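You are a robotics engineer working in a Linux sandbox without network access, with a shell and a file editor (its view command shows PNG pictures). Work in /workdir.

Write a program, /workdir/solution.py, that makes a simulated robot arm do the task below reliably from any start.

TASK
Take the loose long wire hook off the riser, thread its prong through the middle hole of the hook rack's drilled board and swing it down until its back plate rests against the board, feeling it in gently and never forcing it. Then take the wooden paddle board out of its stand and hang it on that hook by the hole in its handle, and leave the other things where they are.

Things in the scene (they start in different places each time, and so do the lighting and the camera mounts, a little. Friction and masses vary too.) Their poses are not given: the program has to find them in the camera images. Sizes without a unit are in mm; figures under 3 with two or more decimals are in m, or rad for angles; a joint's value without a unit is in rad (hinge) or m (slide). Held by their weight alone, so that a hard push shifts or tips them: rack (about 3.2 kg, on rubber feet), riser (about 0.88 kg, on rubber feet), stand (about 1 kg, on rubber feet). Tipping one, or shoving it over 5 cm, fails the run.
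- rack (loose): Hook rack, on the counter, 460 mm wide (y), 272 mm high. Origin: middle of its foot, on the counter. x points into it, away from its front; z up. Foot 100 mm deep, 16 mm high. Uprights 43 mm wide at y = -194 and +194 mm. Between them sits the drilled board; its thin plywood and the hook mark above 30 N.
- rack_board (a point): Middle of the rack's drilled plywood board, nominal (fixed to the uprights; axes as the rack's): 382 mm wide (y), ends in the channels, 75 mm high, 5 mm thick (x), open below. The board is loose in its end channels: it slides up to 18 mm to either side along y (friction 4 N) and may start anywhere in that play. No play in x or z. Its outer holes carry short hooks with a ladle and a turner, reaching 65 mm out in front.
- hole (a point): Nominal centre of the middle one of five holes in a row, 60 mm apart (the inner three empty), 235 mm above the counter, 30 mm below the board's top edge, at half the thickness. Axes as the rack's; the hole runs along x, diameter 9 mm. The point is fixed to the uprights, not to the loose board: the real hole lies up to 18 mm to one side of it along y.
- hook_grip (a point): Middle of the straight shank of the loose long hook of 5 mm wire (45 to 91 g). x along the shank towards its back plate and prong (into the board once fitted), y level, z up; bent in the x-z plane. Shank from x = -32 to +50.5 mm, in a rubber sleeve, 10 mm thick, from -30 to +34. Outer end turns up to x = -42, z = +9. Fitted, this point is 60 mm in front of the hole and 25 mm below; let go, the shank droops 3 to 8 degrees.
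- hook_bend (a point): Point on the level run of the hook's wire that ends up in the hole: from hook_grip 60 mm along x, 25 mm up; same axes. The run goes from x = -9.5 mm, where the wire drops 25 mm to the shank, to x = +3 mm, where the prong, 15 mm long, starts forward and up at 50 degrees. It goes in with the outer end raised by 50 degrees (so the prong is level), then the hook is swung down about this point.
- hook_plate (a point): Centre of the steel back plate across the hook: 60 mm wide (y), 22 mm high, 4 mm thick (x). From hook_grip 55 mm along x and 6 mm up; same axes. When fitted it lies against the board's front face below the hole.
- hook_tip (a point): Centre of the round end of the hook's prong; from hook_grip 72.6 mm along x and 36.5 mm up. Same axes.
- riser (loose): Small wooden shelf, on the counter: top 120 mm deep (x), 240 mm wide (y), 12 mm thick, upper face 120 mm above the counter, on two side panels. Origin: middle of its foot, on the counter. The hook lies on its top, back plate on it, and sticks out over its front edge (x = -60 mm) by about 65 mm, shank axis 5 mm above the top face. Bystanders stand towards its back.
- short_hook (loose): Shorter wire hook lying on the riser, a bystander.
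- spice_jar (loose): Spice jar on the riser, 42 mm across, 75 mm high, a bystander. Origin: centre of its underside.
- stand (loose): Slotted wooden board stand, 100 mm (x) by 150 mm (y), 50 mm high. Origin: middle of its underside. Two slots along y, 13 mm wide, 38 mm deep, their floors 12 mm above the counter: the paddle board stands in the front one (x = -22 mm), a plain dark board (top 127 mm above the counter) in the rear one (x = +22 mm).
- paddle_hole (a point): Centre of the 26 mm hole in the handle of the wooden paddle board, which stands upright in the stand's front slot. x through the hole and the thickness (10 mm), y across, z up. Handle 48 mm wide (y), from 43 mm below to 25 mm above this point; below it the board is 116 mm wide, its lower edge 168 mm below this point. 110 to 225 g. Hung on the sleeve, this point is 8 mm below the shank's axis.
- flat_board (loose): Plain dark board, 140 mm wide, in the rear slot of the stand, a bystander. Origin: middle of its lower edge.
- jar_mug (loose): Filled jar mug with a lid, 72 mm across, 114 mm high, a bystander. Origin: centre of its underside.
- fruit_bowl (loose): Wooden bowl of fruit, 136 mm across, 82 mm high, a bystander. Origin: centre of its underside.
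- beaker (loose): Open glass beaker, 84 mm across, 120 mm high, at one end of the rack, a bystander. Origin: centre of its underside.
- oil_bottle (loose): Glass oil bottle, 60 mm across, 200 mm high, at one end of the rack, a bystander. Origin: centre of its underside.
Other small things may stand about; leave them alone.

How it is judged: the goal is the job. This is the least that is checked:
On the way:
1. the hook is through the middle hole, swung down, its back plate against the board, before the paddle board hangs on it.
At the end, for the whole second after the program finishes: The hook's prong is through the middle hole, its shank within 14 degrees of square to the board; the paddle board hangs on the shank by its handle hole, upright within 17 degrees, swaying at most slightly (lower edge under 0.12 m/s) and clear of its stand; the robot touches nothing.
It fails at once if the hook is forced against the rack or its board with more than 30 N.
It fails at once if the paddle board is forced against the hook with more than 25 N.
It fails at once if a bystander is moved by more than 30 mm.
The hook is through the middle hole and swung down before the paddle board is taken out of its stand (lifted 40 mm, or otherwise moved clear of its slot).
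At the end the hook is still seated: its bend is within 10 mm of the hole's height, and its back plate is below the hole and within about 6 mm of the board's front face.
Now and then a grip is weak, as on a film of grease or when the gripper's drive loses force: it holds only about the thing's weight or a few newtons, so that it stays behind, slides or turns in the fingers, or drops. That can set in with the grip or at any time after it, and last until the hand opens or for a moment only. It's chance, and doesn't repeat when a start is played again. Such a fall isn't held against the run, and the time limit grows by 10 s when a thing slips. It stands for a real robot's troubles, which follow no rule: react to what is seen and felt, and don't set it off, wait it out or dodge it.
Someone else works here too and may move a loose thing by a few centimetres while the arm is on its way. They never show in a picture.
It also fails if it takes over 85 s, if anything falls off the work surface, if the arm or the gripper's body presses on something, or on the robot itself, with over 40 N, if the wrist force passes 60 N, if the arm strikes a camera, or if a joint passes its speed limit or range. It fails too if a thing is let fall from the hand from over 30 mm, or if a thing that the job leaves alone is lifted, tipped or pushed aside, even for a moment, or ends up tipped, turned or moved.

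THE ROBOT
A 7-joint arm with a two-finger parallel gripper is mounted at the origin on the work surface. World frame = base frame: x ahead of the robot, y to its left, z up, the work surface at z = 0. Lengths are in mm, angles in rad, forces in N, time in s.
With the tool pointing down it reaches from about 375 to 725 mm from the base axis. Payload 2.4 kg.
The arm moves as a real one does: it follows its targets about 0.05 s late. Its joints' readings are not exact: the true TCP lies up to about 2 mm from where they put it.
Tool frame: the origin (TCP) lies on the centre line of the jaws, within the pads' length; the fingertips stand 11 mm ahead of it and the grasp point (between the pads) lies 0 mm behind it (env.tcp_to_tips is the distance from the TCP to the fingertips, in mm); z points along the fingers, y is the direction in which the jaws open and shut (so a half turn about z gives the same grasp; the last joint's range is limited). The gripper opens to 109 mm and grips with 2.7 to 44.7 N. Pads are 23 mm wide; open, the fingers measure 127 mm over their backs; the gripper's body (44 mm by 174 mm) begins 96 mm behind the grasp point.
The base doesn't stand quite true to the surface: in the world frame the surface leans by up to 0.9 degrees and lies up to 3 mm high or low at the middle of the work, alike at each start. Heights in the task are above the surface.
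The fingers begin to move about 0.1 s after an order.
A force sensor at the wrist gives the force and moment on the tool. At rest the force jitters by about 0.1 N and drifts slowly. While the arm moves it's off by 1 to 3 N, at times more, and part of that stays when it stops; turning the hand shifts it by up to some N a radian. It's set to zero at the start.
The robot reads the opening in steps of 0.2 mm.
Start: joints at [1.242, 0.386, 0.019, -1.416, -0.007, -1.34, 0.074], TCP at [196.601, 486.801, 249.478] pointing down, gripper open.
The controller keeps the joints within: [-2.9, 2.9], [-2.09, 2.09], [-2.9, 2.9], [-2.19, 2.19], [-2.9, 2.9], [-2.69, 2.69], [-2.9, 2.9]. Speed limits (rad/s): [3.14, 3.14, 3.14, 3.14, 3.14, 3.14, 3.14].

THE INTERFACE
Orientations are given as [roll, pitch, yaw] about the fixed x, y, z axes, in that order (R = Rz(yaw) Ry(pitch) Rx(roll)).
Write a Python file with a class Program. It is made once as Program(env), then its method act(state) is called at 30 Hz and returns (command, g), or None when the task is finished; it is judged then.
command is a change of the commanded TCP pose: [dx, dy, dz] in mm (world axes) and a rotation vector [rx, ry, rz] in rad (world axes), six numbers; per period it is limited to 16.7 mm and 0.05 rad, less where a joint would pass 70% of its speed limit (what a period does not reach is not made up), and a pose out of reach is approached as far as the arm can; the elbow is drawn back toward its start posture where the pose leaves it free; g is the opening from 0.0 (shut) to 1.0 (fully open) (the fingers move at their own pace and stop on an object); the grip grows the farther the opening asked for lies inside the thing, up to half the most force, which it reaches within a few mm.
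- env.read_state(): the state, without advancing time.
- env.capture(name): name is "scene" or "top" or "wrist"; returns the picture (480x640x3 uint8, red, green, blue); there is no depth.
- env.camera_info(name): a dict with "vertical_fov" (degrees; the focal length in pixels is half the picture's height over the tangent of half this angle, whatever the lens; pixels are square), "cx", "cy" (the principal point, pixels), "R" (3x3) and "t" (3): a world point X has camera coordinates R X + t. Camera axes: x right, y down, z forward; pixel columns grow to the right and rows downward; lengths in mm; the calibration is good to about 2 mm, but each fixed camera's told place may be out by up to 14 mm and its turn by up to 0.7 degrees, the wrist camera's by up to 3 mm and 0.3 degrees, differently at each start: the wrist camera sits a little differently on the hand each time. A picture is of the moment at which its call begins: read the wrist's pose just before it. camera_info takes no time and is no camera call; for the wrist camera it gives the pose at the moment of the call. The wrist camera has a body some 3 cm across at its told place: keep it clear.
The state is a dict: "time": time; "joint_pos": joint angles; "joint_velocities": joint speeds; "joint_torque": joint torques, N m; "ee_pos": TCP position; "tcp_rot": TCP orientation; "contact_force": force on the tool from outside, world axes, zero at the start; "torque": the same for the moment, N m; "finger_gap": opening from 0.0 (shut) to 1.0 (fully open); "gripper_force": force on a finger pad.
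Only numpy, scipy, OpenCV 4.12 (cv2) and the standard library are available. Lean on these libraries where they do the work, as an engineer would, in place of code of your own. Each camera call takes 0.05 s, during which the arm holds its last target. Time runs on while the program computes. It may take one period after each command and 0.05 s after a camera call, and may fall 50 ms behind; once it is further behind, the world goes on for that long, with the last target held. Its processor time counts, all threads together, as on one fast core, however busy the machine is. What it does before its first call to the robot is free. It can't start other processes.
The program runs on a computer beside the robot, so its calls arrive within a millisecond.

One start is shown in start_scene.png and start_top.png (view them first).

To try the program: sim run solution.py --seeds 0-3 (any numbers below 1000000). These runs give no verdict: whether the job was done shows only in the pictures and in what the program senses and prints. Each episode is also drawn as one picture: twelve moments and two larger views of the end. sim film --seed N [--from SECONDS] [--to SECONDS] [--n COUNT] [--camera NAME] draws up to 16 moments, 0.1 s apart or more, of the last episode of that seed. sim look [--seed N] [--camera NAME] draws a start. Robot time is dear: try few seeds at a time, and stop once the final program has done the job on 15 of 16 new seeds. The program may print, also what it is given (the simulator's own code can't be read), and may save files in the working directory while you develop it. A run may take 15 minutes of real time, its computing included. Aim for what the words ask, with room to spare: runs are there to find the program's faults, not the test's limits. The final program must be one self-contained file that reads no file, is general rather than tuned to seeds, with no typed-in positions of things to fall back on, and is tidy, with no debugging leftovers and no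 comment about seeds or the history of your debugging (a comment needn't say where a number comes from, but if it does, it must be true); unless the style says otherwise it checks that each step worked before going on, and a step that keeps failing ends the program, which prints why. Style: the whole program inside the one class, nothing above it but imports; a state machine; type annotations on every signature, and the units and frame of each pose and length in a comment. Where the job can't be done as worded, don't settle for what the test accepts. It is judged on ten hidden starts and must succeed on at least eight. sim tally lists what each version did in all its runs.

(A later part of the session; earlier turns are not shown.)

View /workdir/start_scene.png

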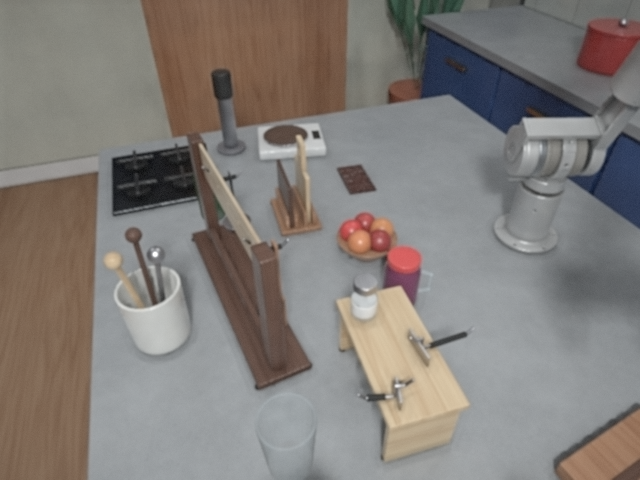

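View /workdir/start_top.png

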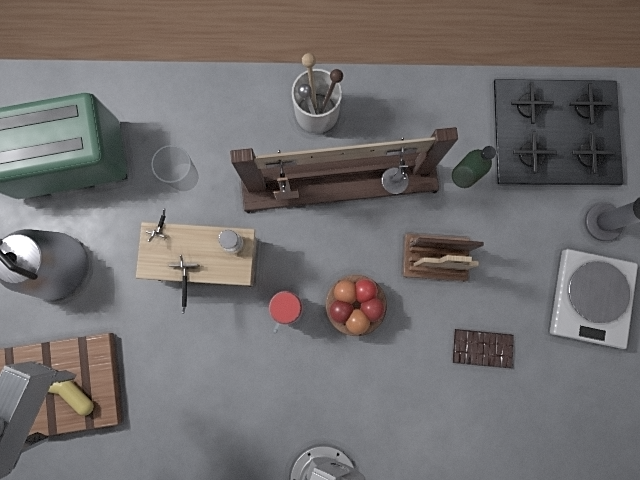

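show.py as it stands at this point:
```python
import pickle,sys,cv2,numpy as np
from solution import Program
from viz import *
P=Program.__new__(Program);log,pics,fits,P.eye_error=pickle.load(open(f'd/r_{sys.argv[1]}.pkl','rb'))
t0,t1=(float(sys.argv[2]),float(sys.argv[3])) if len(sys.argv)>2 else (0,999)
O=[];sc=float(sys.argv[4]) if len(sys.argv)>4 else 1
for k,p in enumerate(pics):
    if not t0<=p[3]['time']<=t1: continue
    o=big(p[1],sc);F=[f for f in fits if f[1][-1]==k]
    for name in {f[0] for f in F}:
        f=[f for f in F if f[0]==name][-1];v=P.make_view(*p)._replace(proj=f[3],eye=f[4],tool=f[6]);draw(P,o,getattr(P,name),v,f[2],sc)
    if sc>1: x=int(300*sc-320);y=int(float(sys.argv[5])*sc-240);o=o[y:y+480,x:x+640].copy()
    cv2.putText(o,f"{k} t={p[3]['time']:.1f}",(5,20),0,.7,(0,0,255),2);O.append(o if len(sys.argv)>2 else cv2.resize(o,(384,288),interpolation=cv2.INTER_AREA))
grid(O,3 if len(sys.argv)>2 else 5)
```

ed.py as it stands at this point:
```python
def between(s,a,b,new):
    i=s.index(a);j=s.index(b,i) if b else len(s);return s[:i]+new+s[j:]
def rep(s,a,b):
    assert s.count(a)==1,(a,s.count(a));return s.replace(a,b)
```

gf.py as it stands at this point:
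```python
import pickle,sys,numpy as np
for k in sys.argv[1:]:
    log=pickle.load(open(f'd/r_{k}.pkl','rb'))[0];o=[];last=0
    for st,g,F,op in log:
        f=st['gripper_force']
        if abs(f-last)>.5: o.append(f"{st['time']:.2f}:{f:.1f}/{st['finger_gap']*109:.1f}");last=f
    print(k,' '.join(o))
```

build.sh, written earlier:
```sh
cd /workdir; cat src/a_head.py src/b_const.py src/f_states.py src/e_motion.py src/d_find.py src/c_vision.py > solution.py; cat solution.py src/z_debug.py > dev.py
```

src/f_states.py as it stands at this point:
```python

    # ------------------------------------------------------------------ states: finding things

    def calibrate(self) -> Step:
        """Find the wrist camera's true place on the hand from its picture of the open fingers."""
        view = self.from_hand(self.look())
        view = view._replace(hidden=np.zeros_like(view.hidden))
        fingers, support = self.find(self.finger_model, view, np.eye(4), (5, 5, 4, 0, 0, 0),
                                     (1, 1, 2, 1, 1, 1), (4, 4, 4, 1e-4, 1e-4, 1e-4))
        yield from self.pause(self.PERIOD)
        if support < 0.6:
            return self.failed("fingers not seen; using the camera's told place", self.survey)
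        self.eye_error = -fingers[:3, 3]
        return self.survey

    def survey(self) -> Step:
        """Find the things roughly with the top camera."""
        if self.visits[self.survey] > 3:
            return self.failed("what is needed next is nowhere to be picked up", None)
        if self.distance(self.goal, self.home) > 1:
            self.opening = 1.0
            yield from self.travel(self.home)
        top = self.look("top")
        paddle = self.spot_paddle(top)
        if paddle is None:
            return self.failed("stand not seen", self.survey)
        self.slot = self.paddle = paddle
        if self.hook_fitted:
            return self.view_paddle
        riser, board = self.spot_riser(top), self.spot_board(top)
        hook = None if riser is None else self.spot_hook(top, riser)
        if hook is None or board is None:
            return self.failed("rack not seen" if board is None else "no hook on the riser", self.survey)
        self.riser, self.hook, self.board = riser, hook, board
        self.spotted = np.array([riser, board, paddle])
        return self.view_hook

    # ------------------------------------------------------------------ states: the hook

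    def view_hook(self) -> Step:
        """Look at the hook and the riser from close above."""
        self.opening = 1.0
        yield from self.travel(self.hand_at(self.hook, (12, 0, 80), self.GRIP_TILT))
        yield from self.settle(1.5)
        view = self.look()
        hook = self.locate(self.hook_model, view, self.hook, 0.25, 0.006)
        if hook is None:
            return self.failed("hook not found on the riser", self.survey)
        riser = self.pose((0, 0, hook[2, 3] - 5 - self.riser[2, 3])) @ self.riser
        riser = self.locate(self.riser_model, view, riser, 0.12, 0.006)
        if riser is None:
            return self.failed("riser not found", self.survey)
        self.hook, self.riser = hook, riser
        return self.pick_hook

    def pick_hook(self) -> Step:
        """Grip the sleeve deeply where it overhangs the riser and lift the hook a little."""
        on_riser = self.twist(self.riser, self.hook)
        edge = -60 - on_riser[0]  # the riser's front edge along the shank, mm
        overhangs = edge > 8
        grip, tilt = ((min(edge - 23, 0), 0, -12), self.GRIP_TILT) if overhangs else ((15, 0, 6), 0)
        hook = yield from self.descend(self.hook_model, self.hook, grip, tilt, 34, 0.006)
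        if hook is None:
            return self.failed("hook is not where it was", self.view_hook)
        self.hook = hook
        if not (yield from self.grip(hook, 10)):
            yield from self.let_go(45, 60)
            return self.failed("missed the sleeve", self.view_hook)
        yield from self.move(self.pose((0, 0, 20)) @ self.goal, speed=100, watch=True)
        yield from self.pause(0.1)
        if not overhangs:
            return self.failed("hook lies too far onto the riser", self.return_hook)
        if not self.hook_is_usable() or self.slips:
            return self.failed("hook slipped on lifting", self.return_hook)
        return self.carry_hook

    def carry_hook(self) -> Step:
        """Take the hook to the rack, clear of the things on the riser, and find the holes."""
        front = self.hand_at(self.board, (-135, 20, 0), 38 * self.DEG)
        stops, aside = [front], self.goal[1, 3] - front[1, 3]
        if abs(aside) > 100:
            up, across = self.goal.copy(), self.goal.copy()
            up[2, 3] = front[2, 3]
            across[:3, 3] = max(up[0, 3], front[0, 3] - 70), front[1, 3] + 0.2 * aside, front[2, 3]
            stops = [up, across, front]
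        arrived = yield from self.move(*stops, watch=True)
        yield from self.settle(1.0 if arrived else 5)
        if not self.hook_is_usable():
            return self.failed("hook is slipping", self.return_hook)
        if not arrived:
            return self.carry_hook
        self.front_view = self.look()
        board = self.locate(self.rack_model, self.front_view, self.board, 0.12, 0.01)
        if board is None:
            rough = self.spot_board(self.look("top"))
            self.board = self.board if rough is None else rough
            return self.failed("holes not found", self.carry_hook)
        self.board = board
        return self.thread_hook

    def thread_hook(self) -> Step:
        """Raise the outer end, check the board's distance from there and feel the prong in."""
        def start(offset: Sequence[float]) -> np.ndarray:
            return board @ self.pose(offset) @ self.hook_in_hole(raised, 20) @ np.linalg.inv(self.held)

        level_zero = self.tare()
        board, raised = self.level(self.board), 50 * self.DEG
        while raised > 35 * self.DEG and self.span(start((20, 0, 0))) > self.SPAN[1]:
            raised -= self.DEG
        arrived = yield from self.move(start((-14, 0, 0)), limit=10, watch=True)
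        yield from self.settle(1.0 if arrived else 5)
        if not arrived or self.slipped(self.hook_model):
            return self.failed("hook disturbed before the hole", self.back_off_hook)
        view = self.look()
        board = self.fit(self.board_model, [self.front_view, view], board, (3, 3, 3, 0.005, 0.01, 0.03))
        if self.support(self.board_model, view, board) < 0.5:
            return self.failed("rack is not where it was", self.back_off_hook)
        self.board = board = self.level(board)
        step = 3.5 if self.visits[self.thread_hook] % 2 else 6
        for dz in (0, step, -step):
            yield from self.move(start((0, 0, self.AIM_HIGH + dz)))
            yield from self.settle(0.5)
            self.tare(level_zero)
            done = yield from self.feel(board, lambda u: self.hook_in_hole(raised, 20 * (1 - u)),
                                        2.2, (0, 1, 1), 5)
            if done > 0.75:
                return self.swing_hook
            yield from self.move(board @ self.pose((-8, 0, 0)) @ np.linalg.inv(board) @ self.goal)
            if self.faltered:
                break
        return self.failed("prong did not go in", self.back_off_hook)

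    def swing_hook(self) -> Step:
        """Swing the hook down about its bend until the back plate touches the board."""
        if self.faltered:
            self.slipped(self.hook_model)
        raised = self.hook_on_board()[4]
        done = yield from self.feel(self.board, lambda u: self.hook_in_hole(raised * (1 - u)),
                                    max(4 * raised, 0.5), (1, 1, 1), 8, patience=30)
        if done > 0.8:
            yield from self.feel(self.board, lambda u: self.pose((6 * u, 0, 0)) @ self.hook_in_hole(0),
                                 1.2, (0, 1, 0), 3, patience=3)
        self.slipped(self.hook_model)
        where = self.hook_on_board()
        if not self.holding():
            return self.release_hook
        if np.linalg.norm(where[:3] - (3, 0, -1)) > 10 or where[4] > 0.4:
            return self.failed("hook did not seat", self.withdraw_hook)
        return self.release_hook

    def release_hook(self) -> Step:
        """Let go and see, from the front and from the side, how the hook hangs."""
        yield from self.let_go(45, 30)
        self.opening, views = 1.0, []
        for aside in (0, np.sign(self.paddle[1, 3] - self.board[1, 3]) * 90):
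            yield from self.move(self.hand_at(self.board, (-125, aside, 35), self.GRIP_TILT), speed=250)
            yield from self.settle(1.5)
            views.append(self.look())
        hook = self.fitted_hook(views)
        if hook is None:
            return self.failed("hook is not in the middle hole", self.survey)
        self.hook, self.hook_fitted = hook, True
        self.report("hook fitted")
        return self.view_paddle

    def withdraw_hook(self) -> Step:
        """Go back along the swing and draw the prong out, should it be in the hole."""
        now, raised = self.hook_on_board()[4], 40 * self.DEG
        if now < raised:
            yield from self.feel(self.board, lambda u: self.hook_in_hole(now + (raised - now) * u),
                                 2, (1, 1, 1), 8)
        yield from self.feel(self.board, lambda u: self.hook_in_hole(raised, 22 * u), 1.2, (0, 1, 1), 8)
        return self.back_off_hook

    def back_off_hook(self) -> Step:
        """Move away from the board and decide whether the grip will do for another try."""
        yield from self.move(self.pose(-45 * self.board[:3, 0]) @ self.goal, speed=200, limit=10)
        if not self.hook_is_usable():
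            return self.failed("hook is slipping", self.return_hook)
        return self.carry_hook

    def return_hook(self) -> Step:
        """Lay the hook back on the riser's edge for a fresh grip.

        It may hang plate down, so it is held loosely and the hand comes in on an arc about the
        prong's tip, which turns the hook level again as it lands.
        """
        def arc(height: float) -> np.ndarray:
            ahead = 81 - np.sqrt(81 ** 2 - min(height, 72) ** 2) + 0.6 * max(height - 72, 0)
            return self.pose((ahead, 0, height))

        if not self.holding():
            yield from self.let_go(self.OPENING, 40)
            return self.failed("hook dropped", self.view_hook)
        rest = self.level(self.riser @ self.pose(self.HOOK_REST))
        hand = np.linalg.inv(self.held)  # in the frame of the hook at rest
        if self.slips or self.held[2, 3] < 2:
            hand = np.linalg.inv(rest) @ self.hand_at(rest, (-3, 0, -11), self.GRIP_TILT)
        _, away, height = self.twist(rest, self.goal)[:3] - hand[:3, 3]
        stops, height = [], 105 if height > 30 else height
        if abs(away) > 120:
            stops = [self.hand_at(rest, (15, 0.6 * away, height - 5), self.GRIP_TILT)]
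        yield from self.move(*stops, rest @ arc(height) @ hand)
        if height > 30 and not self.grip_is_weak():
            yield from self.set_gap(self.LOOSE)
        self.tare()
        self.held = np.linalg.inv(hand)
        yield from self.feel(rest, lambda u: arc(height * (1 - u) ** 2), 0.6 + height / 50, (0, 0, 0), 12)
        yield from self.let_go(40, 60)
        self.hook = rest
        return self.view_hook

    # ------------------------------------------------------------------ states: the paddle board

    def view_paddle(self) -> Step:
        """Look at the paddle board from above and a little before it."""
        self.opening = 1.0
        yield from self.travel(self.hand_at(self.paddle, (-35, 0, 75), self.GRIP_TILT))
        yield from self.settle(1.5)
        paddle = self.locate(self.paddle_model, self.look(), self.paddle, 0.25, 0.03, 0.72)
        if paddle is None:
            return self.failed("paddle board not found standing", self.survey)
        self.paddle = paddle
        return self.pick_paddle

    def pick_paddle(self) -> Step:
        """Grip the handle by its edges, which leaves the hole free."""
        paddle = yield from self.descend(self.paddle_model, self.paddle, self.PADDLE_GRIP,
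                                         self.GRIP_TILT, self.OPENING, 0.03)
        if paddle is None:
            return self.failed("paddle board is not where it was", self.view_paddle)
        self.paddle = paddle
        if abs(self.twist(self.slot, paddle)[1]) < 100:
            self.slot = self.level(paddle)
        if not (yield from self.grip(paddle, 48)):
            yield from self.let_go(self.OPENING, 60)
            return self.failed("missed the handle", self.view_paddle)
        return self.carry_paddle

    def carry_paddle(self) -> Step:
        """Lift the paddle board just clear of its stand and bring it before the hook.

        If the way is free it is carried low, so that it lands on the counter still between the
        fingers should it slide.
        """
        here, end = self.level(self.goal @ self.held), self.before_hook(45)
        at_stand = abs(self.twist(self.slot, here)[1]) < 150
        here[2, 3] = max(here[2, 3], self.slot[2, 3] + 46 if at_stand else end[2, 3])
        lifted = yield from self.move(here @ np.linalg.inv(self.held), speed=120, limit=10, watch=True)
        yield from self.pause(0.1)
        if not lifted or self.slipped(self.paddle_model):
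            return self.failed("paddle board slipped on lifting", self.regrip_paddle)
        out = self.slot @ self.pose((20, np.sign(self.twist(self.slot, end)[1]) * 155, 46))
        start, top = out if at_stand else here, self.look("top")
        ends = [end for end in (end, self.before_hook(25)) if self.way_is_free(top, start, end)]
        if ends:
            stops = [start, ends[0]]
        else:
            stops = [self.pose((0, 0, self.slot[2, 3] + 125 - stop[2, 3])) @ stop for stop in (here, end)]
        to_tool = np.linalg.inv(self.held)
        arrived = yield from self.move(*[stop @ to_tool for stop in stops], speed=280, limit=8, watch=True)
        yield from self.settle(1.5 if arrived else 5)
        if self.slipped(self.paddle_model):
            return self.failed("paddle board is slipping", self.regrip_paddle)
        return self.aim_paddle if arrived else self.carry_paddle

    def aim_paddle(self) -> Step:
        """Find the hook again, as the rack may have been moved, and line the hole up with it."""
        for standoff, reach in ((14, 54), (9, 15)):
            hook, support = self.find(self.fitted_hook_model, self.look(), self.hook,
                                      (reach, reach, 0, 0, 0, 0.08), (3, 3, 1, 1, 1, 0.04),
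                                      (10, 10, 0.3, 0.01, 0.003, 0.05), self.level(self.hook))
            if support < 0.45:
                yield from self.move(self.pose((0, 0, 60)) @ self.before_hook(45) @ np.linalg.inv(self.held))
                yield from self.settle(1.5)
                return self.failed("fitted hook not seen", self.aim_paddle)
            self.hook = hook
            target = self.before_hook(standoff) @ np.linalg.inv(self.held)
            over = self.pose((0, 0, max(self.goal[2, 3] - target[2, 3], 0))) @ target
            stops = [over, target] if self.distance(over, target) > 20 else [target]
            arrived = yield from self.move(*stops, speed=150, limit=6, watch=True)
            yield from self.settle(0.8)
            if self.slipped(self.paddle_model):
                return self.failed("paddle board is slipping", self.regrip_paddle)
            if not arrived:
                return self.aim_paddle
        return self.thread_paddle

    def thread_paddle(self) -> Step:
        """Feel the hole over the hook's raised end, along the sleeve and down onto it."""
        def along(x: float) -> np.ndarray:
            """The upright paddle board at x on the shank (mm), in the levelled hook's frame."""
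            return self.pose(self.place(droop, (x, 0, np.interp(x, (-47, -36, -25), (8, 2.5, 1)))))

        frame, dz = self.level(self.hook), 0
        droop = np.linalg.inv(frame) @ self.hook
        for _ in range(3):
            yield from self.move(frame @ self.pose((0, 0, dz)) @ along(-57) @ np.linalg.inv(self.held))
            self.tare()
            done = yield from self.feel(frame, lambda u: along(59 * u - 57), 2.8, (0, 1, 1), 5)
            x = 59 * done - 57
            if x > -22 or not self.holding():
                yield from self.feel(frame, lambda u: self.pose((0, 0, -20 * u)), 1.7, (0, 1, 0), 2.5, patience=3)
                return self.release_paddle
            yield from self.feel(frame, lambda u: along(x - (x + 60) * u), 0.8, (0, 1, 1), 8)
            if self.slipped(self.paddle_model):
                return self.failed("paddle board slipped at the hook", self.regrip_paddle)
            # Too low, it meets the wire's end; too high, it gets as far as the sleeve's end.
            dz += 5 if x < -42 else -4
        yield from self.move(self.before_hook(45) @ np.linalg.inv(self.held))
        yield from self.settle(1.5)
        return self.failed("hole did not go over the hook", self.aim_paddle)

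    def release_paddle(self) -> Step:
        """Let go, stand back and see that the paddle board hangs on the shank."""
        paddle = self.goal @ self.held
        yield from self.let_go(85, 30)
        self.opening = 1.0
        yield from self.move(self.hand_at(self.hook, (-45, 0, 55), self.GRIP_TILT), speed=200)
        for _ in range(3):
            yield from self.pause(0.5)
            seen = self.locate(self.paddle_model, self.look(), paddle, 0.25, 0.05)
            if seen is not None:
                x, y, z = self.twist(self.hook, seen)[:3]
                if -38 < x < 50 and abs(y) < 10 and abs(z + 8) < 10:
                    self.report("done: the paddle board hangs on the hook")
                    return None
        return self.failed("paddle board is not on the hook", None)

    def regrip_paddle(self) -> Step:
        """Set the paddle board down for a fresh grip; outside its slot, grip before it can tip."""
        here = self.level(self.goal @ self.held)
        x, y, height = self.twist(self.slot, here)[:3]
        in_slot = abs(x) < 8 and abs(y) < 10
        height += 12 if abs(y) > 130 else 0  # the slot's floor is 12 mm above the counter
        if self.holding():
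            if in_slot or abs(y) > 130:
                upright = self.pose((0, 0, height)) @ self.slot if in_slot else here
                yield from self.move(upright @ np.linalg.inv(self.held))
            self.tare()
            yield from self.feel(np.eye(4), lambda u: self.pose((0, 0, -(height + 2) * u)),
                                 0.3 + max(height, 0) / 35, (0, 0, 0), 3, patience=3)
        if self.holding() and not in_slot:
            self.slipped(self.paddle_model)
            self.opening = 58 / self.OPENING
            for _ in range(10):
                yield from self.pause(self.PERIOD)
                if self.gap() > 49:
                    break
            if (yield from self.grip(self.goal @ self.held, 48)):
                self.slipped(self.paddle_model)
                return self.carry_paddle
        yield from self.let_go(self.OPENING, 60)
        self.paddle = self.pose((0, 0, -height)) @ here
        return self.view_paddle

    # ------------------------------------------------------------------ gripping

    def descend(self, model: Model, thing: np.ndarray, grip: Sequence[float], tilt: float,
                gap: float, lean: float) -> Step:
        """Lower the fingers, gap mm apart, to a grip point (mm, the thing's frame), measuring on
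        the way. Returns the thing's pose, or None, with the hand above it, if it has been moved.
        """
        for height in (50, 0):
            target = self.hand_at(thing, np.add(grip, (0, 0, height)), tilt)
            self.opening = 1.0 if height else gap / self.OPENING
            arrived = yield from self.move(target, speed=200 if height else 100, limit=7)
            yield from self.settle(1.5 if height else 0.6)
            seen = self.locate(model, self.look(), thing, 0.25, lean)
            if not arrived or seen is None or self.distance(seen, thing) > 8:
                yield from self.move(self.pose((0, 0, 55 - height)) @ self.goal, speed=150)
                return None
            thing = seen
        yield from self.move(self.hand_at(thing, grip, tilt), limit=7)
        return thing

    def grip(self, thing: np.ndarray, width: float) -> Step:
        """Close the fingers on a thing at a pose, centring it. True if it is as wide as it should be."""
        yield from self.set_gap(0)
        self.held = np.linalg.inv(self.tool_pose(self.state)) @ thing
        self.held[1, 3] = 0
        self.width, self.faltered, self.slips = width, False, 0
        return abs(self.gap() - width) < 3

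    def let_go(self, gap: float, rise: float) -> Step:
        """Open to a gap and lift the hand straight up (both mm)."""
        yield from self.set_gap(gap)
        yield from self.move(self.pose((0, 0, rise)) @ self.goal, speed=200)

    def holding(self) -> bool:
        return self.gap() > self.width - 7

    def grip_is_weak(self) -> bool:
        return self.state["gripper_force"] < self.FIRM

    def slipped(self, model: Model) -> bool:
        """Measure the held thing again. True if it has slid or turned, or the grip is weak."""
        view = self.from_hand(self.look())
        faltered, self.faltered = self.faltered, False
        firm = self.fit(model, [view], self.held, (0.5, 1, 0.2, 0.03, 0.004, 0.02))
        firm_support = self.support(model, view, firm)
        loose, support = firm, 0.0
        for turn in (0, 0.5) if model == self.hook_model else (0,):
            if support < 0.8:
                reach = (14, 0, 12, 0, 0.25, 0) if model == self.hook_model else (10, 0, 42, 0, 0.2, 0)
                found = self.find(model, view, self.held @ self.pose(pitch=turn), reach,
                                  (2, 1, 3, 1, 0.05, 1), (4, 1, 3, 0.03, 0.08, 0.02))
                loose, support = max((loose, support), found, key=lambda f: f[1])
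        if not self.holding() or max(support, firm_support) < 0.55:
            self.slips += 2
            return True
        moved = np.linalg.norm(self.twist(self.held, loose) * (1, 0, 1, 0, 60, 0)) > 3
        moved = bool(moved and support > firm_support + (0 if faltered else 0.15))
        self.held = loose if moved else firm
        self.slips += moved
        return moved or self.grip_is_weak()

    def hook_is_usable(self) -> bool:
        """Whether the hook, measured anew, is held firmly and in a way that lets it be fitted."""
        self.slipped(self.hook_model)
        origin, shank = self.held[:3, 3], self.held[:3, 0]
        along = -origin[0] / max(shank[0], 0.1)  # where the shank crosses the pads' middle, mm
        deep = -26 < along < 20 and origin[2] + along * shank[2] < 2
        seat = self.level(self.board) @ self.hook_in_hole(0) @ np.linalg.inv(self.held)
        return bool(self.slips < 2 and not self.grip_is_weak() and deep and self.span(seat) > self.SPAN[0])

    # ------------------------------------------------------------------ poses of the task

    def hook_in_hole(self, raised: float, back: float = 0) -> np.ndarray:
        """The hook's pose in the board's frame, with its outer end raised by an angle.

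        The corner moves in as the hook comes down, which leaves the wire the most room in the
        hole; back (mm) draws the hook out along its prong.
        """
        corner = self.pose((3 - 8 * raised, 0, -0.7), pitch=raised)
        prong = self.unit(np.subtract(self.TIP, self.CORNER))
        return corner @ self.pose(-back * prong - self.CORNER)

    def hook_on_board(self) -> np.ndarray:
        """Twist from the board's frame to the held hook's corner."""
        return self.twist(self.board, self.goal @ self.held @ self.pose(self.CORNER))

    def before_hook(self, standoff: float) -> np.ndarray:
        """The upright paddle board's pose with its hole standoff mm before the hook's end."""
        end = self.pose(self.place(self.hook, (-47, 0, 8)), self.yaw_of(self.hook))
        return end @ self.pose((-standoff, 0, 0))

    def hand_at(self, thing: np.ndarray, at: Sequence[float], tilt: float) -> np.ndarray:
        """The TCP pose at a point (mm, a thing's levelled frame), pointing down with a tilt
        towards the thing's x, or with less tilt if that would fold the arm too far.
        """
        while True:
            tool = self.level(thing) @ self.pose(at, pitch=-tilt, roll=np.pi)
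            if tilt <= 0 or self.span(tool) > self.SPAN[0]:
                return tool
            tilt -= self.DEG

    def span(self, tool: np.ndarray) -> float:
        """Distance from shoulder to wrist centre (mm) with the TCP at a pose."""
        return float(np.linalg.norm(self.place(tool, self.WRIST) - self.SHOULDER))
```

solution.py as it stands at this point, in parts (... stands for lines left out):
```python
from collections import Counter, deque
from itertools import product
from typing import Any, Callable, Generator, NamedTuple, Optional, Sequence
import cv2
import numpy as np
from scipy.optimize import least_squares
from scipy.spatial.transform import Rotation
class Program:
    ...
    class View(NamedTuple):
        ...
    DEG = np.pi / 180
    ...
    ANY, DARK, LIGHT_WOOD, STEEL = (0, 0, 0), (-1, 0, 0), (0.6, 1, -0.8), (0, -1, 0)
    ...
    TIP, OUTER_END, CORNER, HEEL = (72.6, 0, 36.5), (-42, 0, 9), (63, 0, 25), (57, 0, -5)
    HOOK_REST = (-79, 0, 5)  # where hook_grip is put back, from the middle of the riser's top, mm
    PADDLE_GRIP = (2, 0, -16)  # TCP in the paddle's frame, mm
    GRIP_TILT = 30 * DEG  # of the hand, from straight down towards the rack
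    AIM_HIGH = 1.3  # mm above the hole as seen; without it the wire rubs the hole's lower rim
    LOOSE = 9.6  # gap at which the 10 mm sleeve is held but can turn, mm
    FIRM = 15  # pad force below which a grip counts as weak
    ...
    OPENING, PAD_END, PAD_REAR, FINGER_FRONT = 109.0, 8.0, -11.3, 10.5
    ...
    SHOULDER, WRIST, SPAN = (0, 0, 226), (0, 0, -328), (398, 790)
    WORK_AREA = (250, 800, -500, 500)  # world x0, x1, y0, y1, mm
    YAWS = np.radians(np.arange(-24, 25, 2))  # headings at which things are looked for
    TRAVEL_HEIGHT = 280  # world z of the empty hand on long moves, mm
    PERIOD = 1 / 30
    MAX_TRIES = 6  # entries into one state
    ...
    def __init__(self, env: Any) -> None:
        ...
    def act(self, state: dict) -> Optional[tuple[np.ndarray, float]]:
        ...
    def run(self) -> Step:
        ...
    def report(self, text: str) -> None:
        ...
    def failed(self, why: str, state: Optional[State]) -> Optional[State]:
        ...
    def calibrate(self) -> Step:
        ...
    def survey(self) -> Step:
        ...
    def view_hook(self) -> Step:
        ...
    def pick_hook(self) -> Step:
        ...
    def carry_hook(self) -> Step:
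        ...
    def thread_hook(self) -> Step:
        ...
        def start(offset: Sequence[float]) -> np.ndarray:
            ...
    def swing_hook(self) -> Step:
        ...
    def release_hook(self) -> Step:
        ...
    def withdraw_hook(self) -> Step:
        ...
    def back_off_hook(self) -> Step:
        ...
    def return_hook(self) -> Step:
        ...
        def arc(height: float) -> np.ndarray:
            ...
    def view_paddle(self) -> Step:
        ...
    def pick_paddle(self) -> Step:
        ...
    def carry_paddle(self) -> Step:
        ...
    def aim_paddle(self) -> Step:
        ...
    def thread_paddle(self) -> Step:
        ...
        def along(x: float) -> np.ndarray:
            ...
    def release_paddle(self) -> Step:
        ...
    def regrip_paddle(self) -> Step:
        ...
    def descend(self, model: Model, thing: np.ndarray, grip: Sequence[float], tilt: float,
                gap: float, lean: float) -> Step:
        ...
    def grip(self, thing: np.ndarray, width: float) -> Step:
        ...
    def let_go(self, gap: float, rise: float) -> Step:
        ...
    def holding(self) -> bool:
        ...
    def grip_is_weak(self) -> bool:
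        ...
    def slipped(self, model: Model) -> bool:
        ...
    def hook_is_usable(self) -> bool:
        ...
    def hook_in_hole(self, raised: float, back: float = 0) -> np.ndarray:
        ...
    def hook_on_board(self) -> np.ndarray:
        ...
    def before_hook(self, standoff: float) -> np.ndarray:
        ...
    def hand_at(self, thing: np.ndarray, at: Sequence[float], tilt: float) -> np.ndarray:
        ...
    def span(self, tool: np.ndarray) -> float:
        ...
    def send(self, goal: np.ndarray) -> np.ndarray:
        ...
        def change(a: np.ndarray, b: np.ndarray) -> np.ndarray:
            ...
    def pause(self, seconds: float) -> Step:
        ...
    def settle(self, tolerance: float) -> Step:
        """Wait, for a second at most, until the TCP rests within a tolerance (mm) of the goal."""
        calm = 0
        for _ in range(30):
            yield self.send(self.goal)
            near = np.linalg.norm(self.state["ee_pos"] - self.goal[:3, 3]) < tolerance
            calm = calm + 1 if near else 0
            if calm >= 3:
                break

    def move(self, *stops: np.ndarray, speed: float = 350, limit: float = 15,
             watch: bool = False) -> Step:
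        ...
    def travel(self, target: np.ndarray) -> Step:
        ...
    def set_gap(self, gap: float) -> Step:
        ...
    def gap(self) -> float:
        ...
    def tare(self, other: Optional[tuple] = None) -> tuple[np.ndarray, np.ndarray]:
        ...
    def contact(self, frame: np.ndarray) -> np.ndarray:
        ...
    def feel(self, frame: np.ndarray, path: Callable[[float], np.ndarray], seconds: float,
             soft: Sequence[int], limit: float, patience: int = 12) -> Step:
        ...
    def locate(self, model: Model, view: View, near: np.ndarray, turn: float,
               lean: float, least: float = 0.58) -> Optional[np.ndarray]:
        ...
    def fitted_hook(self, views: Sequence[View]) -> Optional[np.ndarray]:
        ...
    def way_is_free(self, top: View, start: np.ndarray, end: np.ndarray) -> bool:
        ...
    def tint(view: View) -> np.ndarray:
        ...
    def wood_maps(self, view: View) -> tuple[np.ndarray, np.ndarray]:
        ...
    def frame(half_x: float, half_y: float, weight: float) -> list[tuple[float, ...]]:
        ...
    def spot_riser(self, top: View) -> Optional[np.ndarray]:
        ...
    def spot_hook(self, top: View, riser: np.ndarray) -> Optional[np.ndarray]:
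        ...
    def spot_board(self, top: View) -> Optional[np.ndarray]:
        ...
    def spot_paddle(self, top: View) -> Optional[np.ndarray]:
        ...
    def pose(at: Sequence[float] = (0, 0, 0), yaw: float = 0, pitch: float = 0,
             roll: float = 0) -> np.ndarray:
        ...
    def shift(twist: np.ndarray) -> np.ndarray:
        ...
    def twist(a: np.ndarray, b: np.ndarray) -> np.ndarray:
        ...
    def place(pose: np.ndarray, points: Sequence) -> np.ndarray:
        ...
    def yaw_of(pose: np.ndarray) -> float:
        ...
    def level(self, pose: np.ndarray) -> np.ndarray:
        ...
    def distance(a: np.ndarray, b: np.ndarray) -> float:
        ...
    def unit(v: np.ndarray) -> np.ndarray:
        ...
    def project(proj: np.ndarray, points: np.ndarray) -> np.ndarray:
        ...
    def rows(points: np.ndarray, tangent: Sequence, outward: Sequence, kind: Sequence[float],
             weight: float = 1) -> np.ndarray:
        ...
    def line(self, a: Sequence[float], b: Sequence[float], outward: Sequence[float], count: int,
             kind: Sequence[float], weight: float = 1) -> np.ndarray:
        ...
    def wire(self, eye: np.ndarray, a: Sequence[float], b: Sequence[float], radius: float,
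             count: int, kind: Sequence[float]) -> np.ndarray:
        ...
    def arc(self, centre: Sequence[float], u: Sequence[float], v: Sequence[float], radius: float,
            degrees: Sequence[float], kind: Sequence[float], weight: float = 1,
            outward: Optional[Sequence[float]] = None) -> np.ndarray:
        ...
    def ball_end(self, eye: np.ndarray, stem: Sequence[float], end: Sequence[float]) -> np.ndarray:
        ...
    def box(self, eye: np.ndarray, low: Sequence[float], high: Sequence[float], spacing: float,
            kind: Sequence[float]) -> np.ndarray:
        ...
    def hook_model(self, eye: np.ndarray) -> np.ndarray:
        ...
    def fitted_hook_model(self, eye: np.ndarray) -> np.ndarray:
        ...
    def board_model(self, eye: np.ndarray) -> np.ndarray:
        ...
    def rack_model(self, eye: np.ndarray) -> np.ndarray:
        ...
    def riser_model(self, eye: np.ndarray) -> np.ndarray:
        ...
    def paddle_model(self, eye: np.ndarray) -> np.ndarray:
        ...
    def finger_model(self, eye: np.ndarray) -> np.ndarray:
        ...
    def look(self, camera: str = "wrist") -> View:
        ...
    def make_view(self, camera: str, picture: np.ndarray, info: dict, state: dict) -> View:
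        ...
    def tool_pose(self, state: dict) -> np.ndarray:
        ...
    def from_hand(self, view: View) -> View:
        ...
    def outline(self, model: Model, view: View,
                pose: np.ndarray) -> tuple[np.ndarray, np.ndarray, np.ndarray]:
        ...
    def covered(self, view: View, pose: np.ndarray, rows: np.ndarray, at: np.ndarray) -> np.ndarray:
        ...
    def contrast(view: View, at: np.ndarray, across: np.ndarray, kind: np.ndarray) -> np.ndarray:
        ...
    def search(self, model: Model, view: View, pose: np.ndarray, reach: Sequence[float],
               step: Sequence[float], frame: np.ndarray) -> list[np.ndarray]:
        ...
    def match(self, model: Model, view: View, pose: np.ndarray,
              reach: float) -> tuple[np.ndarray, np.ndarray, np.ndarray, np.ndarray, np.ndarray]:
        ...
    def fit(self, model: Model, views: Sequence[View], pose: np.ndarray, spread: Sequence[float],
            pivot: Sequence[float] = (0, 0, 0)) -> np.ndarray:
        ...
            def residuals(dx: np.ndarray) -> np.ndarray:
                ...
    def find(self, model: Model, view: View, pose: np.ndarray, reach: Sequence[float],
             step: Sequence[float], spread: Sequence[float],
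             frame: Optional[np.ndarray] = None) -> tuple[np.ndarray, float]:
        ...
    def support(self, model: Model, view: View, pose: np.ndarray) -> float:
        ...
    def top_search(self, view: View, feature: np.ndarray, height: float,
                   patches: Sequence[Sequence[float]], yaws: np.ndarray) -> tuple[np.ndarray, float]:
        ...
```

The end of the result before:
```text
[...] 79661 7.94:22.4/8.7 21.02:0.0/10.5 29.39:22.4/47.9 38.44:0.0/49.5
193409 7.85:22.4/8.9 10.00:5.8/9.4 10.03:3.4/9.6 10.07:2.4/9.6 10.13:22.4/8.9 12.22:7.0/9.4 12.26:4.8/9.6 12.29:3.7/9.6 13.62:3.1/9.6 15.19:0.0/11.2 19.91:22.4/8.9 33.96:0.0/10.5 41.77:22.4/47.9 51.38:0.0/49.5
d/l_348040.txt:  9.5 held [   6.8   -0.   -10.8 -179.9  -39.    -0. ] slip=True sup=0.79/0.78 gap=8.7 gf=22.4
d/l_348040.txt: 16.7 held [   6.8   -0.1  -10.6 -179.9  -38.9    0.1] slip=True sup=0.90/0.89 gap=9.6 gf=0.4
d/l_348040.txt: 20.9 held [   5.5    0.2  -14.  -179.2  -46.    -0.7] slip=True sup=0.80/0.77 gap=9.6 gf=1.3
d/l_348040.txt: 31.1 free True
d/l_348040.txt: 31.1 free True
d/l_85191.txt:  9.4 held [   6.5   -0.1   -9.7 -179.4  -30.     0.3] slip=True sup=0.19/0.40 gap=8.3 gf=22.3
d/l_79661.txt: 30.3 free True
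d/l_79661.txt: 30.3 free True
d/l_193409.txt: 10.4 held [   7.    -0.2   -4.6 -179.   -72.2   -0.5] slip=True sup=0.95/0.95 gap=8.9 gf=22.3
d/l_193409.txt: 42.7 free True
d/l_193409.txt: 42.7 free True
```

```bash
cd /workdir; sim film --seed 2 --from 9.3 --to 14.5 --n 16 --camera wrist; python3 -c "
import pickle
log=pickle.load(open('d/r_79661.pkl','rb'))[0]
print([(round(x[0]['time'],2),round(x[0]['gripper_force'],1)) for x in log if 31.3<x[0]['time']<32.4])"; cat inj.txt
```

View /workdir/pics/part_2_2.png

```text
picture: /workdir/pics/part_2_2.png
[(31.32, 22.3), (31.36, 22.3), (31.39, 22.3), (31.43, 22.3), (31.46, 22.3), (31.49, 22.3), (31.52, 22.3), (31.56, 22.3), (31.59, 22.3), (31.62, 22.3), (31.66, 22.3), (31.69, 22.3), (31.73, 22.3), (31.76, 22.3), (31.79, 22.3), (31.82, 22.3), (31.86, 22.3), (31.89, 22.3), (31.93, 22.3), (31.96, 22.3), (31.99, 22.3), (32.02, 22.3), (32.06, 22.3), (32.09, 22.3), (32.12, 22.3), (32.16, 22.3), (32.19, 22.3), (32.23, 22.3), (32.26, 22.3), (32.29, 22.3), (32.33, 22.3), (32.36, 22.3), (32.39, 22.3)]
{348040:('h',9.3,99,9.7),85191:('h',2.0,0.3,9.75),79661:('p',2.3,0.25,48.15),193409:('h',2.0,0.12,9.7)}
```

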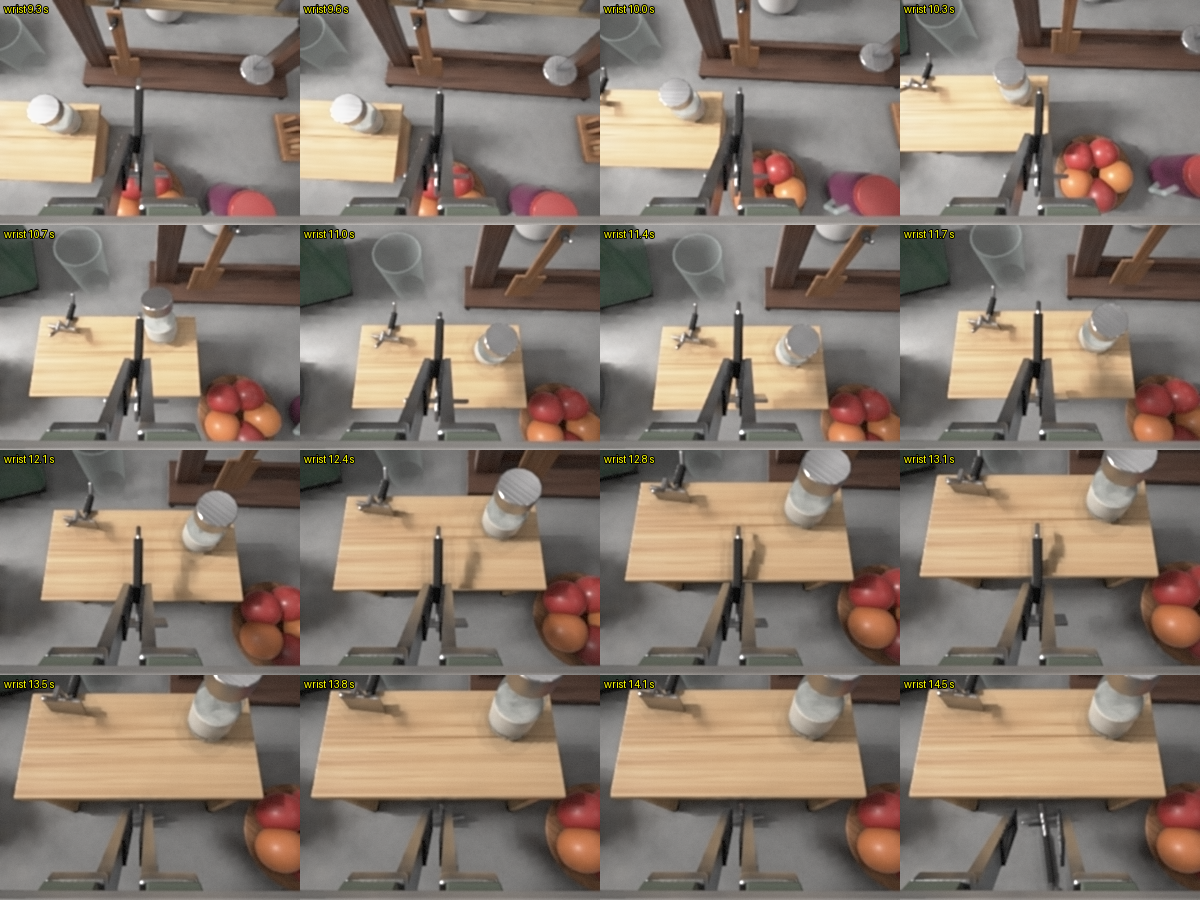

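```bash
cd /workdir; python3 show.py 85191 7 10; sim film --seed 2 --from 8.9 --to 9.5 --n 7 --camera wrist;  sim film --seed 2 --from 11 --to 13.2 --n 4 --camera scene; python3 -c "
import cv2,numpy as np
a=cv2.imread('m.png')[:480,:1280];b=cv2.imread('pics/part_3_2.png');c=cv2.imread('pics/part_4_2.png');print(b.shape,c.shape)
f=lambda x:cv2.resize(x,None,fx=1280/x.shape[1],fy=1280/x.shape[1])
h,w=c.shape[:2];c=np.hstack([c[h//5:h*3//4,w*i//4+w//10:w*i//4+w//5] for i in range(4)])
cv2.imwrite('m.png',np.vstack([a,f(b),f(c)]))"
```

View /workdir/m.png

```text
picture: /workdir/pics/part_3_2.png
picture: /workdir/pics/part_4_2.png
(900, 1200, 3) (900, 1200, 3)
```

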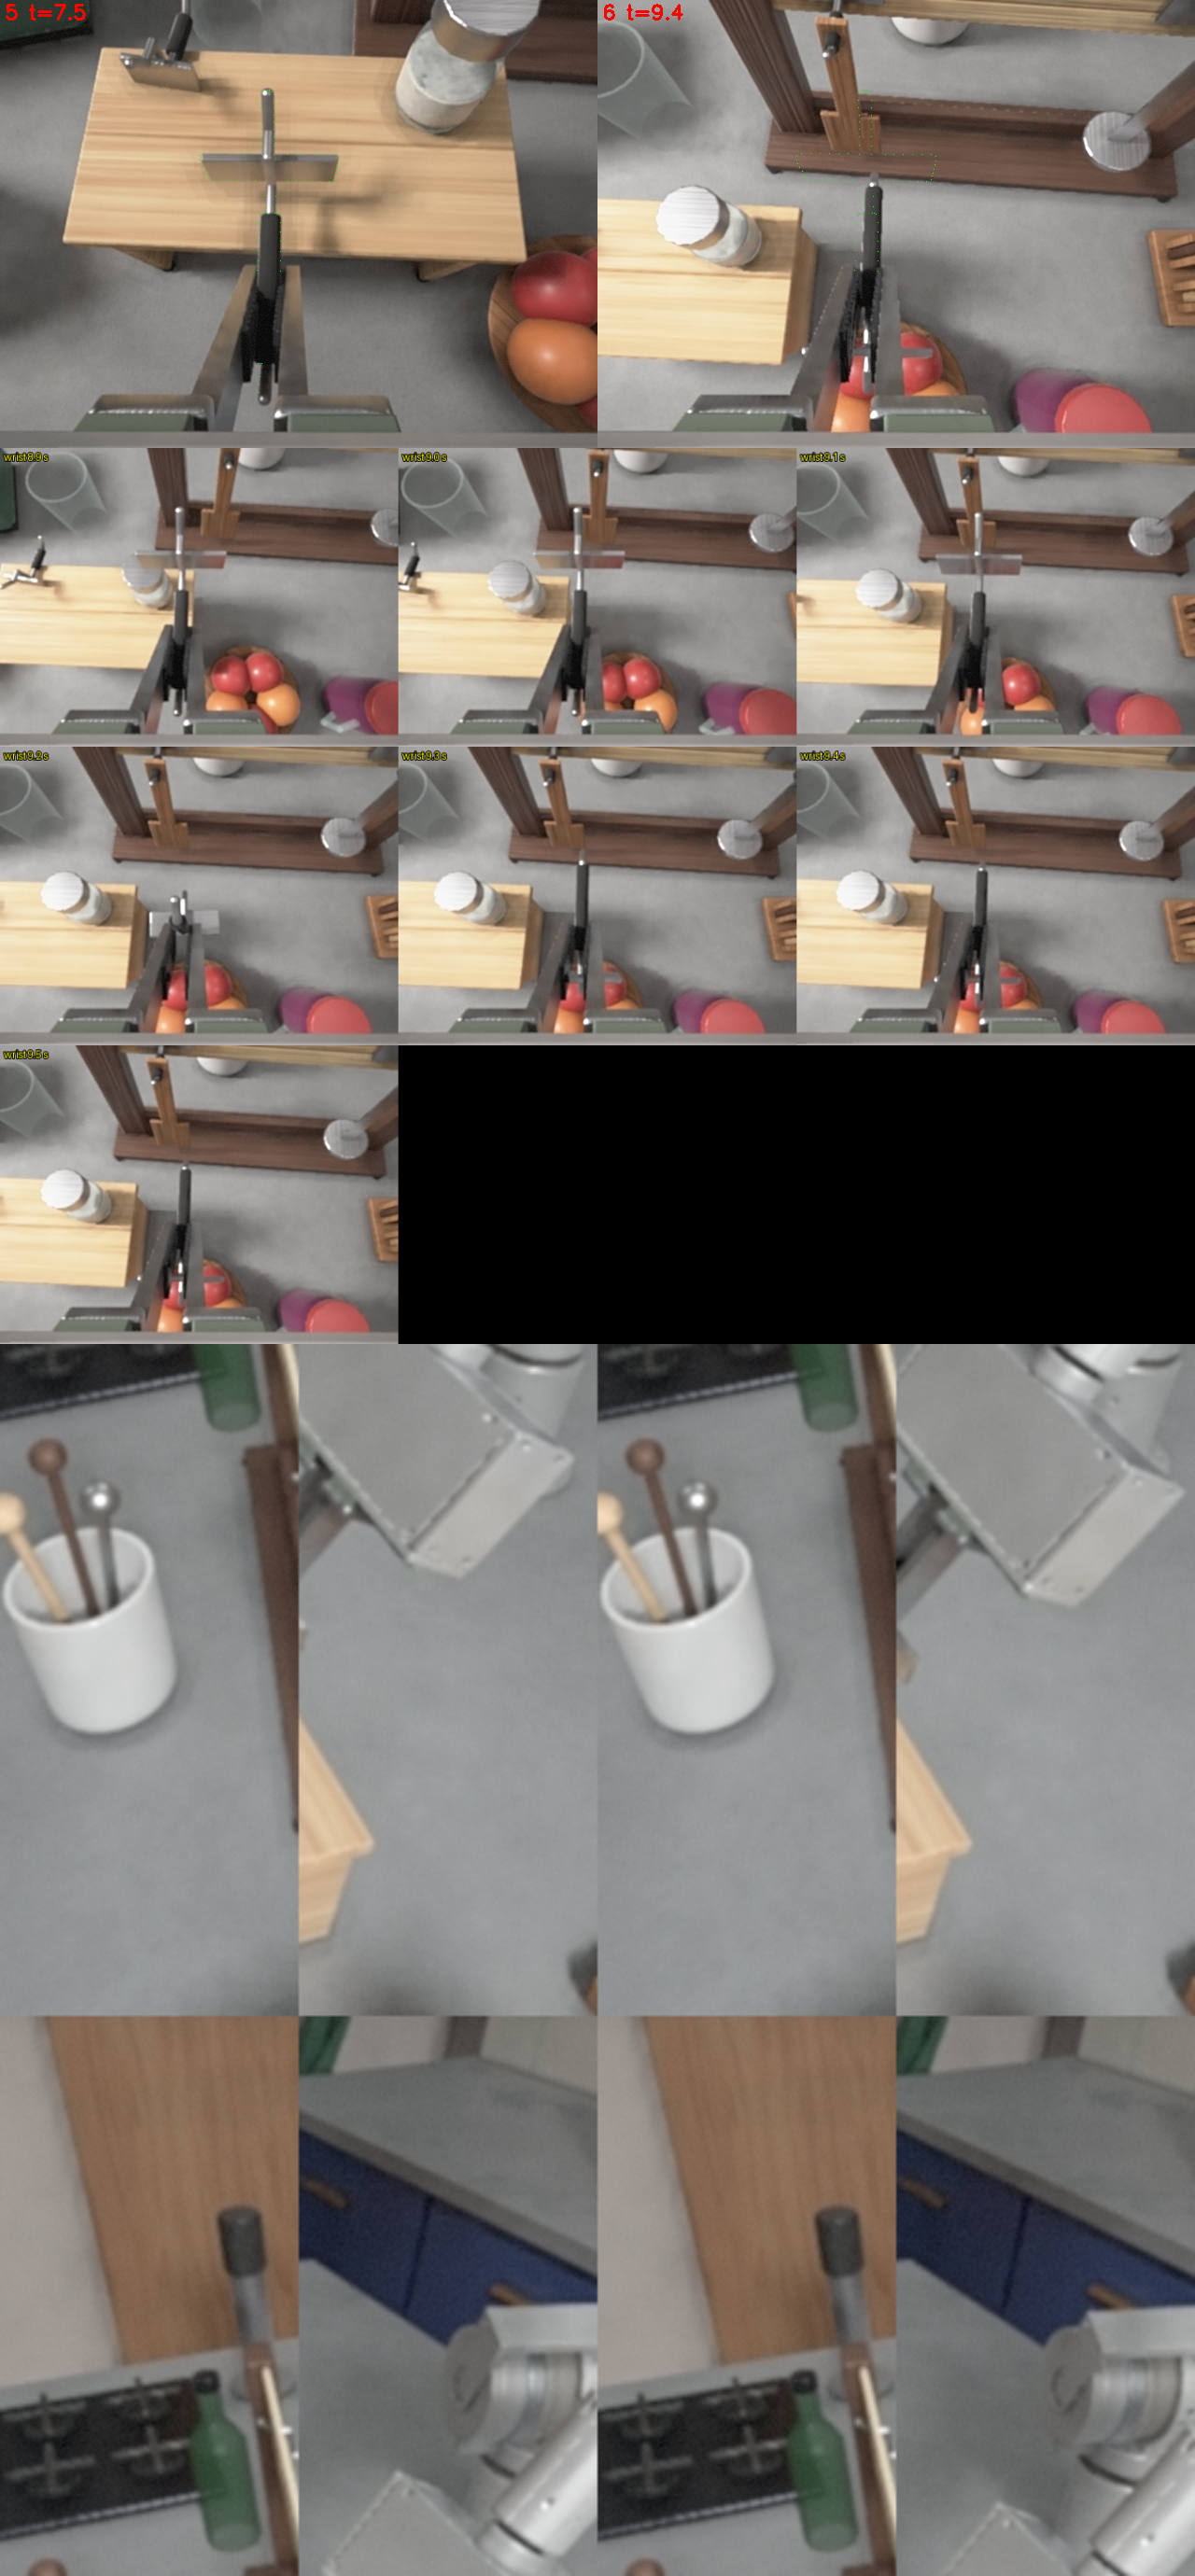

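```bash
cd /workdir; python3 - <<'E'
from ed import *
s=open('src/f_states.py').read()
s=rep(s,"for _ in range(10):\n                yield from self.pause(self.PERIOD)","for _ in range(30):\n                yield from self.pause(self.PERIOD)")
open('src/f_states.py','w').write(s)
E
sh build.sh; echo "{79661:('p',1.9,99,48.13),193409:('p',5.6,99,48.13),113089:('p',1.1,0.5,48.2),142427:('h',7.3,99,9.65)}" > inj.txt; sim run dev.py --seeds 3-6 | grep -v drawn; python3 gf.py 79661 193409 113089 142427; grep -e True -e free -e '\*\*' d/l_{79661,193409,113089,142427}.txt
```

```text
seed 3: ran (61.38 s, 0.82 s of it while the program computed)
  peaks (forces smoothed over 0.04 s; joint_speed as a share of its limit): {'wrist_N': 7.11, 'joint_speed': 0.51}; upsets: ['rack was moved 25 mm at 10.1 s']
  printed:
    key 79661 ('p', 1.9, 99, 48.13)
     24.3 s: hook fitted
     32.4 s: paddle board is slipping; next: regrip_paddle
     45.7 s: hole did not go over the hook; next: aim_paddle
     59.9 s: done: the paddle board hangs on the hook
    feel 1.00/1.2N/(0.0,-0.0) 1.00/2.0N/(-0.0,0.1) 0.04/4.2N/(0.0,0.0) 0.00/4.8N/(0.0,0.0) 0.20/5.7N/(0.2,0.4) 1.00/5.9N/(0.1,0.0) 0.23/5.3N/(0.1,0.4) 1.00/5.5N/(0.1,0.1) 0.24/5.6N/(-0.1,0.3) 1.00/5.3N/(0.0,0.0) 0.46/6.7N/(0.2,-0.1) 1.00/6.7N/(0.1,-0.1) 0.47/6.7N/(0.2,-0.3) 1.00/6.9N/(0.1,-0.2) 1.00/1.7N/(0.0,-0.0) 0.83/2.8N/(-0.0,-0.0) weak at [32.1]
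seed 4: ran (42.87 s, 0.75 s of it while the program computed)
  peaks (forces smoothed over 0.04 s; joint_speed as a share of its limit): {'wrist_N': 4.9, 'joint_speed': 0.74}
  printed:
    key 193409 ('p', 5.6, 99, 48.13)
     25.8 s: hook fitted
     41.4 s: done: the paddle board hangs on the hook
    feel 1.00/2.1N/(0.2,0.4) 1.00/2.5N/(0.0,0.2) 0.12/3.8N/(0.0,0.0) 1.00/2.6N/(-0.0,2.8) 0.03/2.2N/(-0.0,-0.0) weak at [8.6, 36.8]
seed 5: ran (42.98 s, 0.82 s of it while the program computed)
  peaks (forces smoothed over 0.04 s; joint_speed as a share of its limit): {'wrist_N': 6.98, 'joint_speed': 0.47}
  printed:
    key 113089 ('p', 1.1, 0.5, 48.2)
     24.0 s: hook fitted
     30.7 s: paddle board is slipping; next: regrip_paddle
     41.6 s: done: the paddle board hangs on the hook
    feel 1.00/1.4N/(-0.0,0.1) 1.00/3.0N/(-0.1,0.4) 0.18/3.1N/(-0.1,0.0) 0.00/4.5N/(0.0,0.0) 1.00/0.5N/(0.0,-0.0) 0.40/2.7N/(-0.0,0.0) weak at [30.3, 31.1]
seed 6: ran (30.32 s, 1.76 s of it while the program computed)
  peaks (forces smoothed over 0.04 s; joint_speed as a share of its limit): {'wrist_N': 1.42, 'joint_speed': 0.48}
  printed:
    key 142427 ('h', 7.3, 99, 9.65)
     24.5 s: hook is not in the middle hole; next: survey
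     28.0 s: no hook on the riser; next: survey
     28.0 s: no hook on the riser; next: survey
     28.0 s: what is needed next is nowhere to be picked up; giving up
    feel 1.00/0.7N/(-0.0,-0.0) 1.00/1.4N/(-0.0,0.0) 1.00/1.0N/(-0.0,0.0) weak at [14.1]
4 run
79661 7.82:22.4/8.7 21.32:0.0/10.5 29.69:22.4/47.9 32.06:9.0/47.9 32.09:0.9/48.1 32.12:0.0/48.1 32.19:3.5/48.1 32.23:2.1/48.1 32.51:0.5/48.1 32.54:2.4/48.1 32.58:1.8/48.1 32.61:1.1/48.1 32.64:0.0/48.1 32.74:0.5/48.1 32.77:1.3/48.1 32.81:1.9/48.1 33.09:0.0/50.0 33.33:22.3/47.7 57.84:0.0/49.5
193409 7.90:22.4/8.9 8.62:7.7/9.2 8.65:22.3/8.7 22.72:0.0/10.5 30.76:22.4/47.9 36.81:9.3/47.9 36.84:1.5/48.1 36.88:0.0/48.1 37.24:0.6/48.1 37.27:0.0/48.1 37.38:0.6/48.1 37.48:0.0/48.1 37.51:0.8/48.1 37.67:0.1/48.1
113089 8.03:22.4/8.9 8.19:16.7/8.9 8.22:22.5/8.7 21.10:0.0/10.3 28.81:22.4/47.9 30.34:8.2/47.9 30.38:0.1/48.1 30.41:0.8/48.1 30.44:2.1/48.1 30.48:1.2/48.1 30.54:22.3/47.9 31.11:0.1/49.5 31.31:16.7/48.8 31.34:22.0/48.6 39.44:0.0/50.2
142427 6.67:22.4/8.7 14.12:2.1/9.2 14.15:1.5/9.4 14.22:0.8/9.6 14.52:0.0/9.6
d/l_79661.txt: 24.3 ** hook fitted
d/l_79661.txt: 30.6 free True
d/l_79661.txt: 30.6 free True
d/l_79661.txt: 32.4 held [  -5.5   -0.7    3.7 -179.   -31.9   -0.1] slip=True sup=0.72/0.72 gap=48.1 gf=1.7
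d/l_79661.txt: 32.4 ** paddle board is slipping; next: regrip_paddle
d/l_79661.txt: 32.9 held [-22.1  -0.7  37.2 179.4 -28.   -0.2] slip=True sup=0.57/0.57 gap=48.1 gf=2.0
d/l_79661.txt: 33.4 held [ -17.4   -0.5   35.4 -179.5  -31.5   -0.2] slip=True sup=0.63/0.63 gap=47.7 gf=22.3
d/l_79661.txt: 34.4 free False
d/l_79661.txt: 34.4 free False
d/l_79661.txt: 45.7 ** hole did not go over the hook; next: aim_paddle
d/l_79661.txt: 59.9 ** done: the paddle board hangs on the hook
d/l_193409.txt:  9.0 held [  8.   -0.4  -6.5 179.9 -33.4   0.1] slip=True sup=0.98/0.98 gap=8.7 gf=22.3
d/l_193409.txt: 25.8 ** hook fitted
d/l_193409.txt: 31.7 free True
d/l_193409.txt: 31.7 free True
d/l_193409.txt: 41.4 ** done: the paddle board hangs on the hook
d/l_113089.txt: 24.0 ** hook fitted
d/l_113089.txt: 29.7 free True
d/l_113089.txt: 29.7 free True
d/l_113089.txt: 30.7 held [   1.4   -0.4   -7.4 -178.3  -31.6   -0.3] slip=True sup=1.00/1.00 gap=47.9 gf=22.3
d/l_113089.txt: 30.7 ** paddle board is slipping; next: regrip_paddle
d/l_113089.txt: 31.8 free True
d/l_113089.txt: 31.8 free True
d/l_113089.txt: 41.6 ** done: the paddle board hangs on the hook
d/l_142427.txt: 16.1 held [   9.1    0.    -8.6 -178.9  -29.2   -0.1] slip=True sup=0.11/0.26 gap=9.6 gf=0.0
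d/l_142427.txt: 21.0 held [   9.1    0.    -8.6 -178.9  -29.2   -0.1] slip=True sup=0.16/0.32 gap=9.6 gf=0.0
d/l_142427.txt: 24.5 ** hook is not in the middle hole; next: survey
d/l_142427.txt: 28.0 ** no hook on the riser; next: survey
d/l_142427.txt: 28.0 ** no hook on the riser; next: survey
d/l_142427.txt: 28.0 ** what is needed next is nowhere to be picked up; giving up
```

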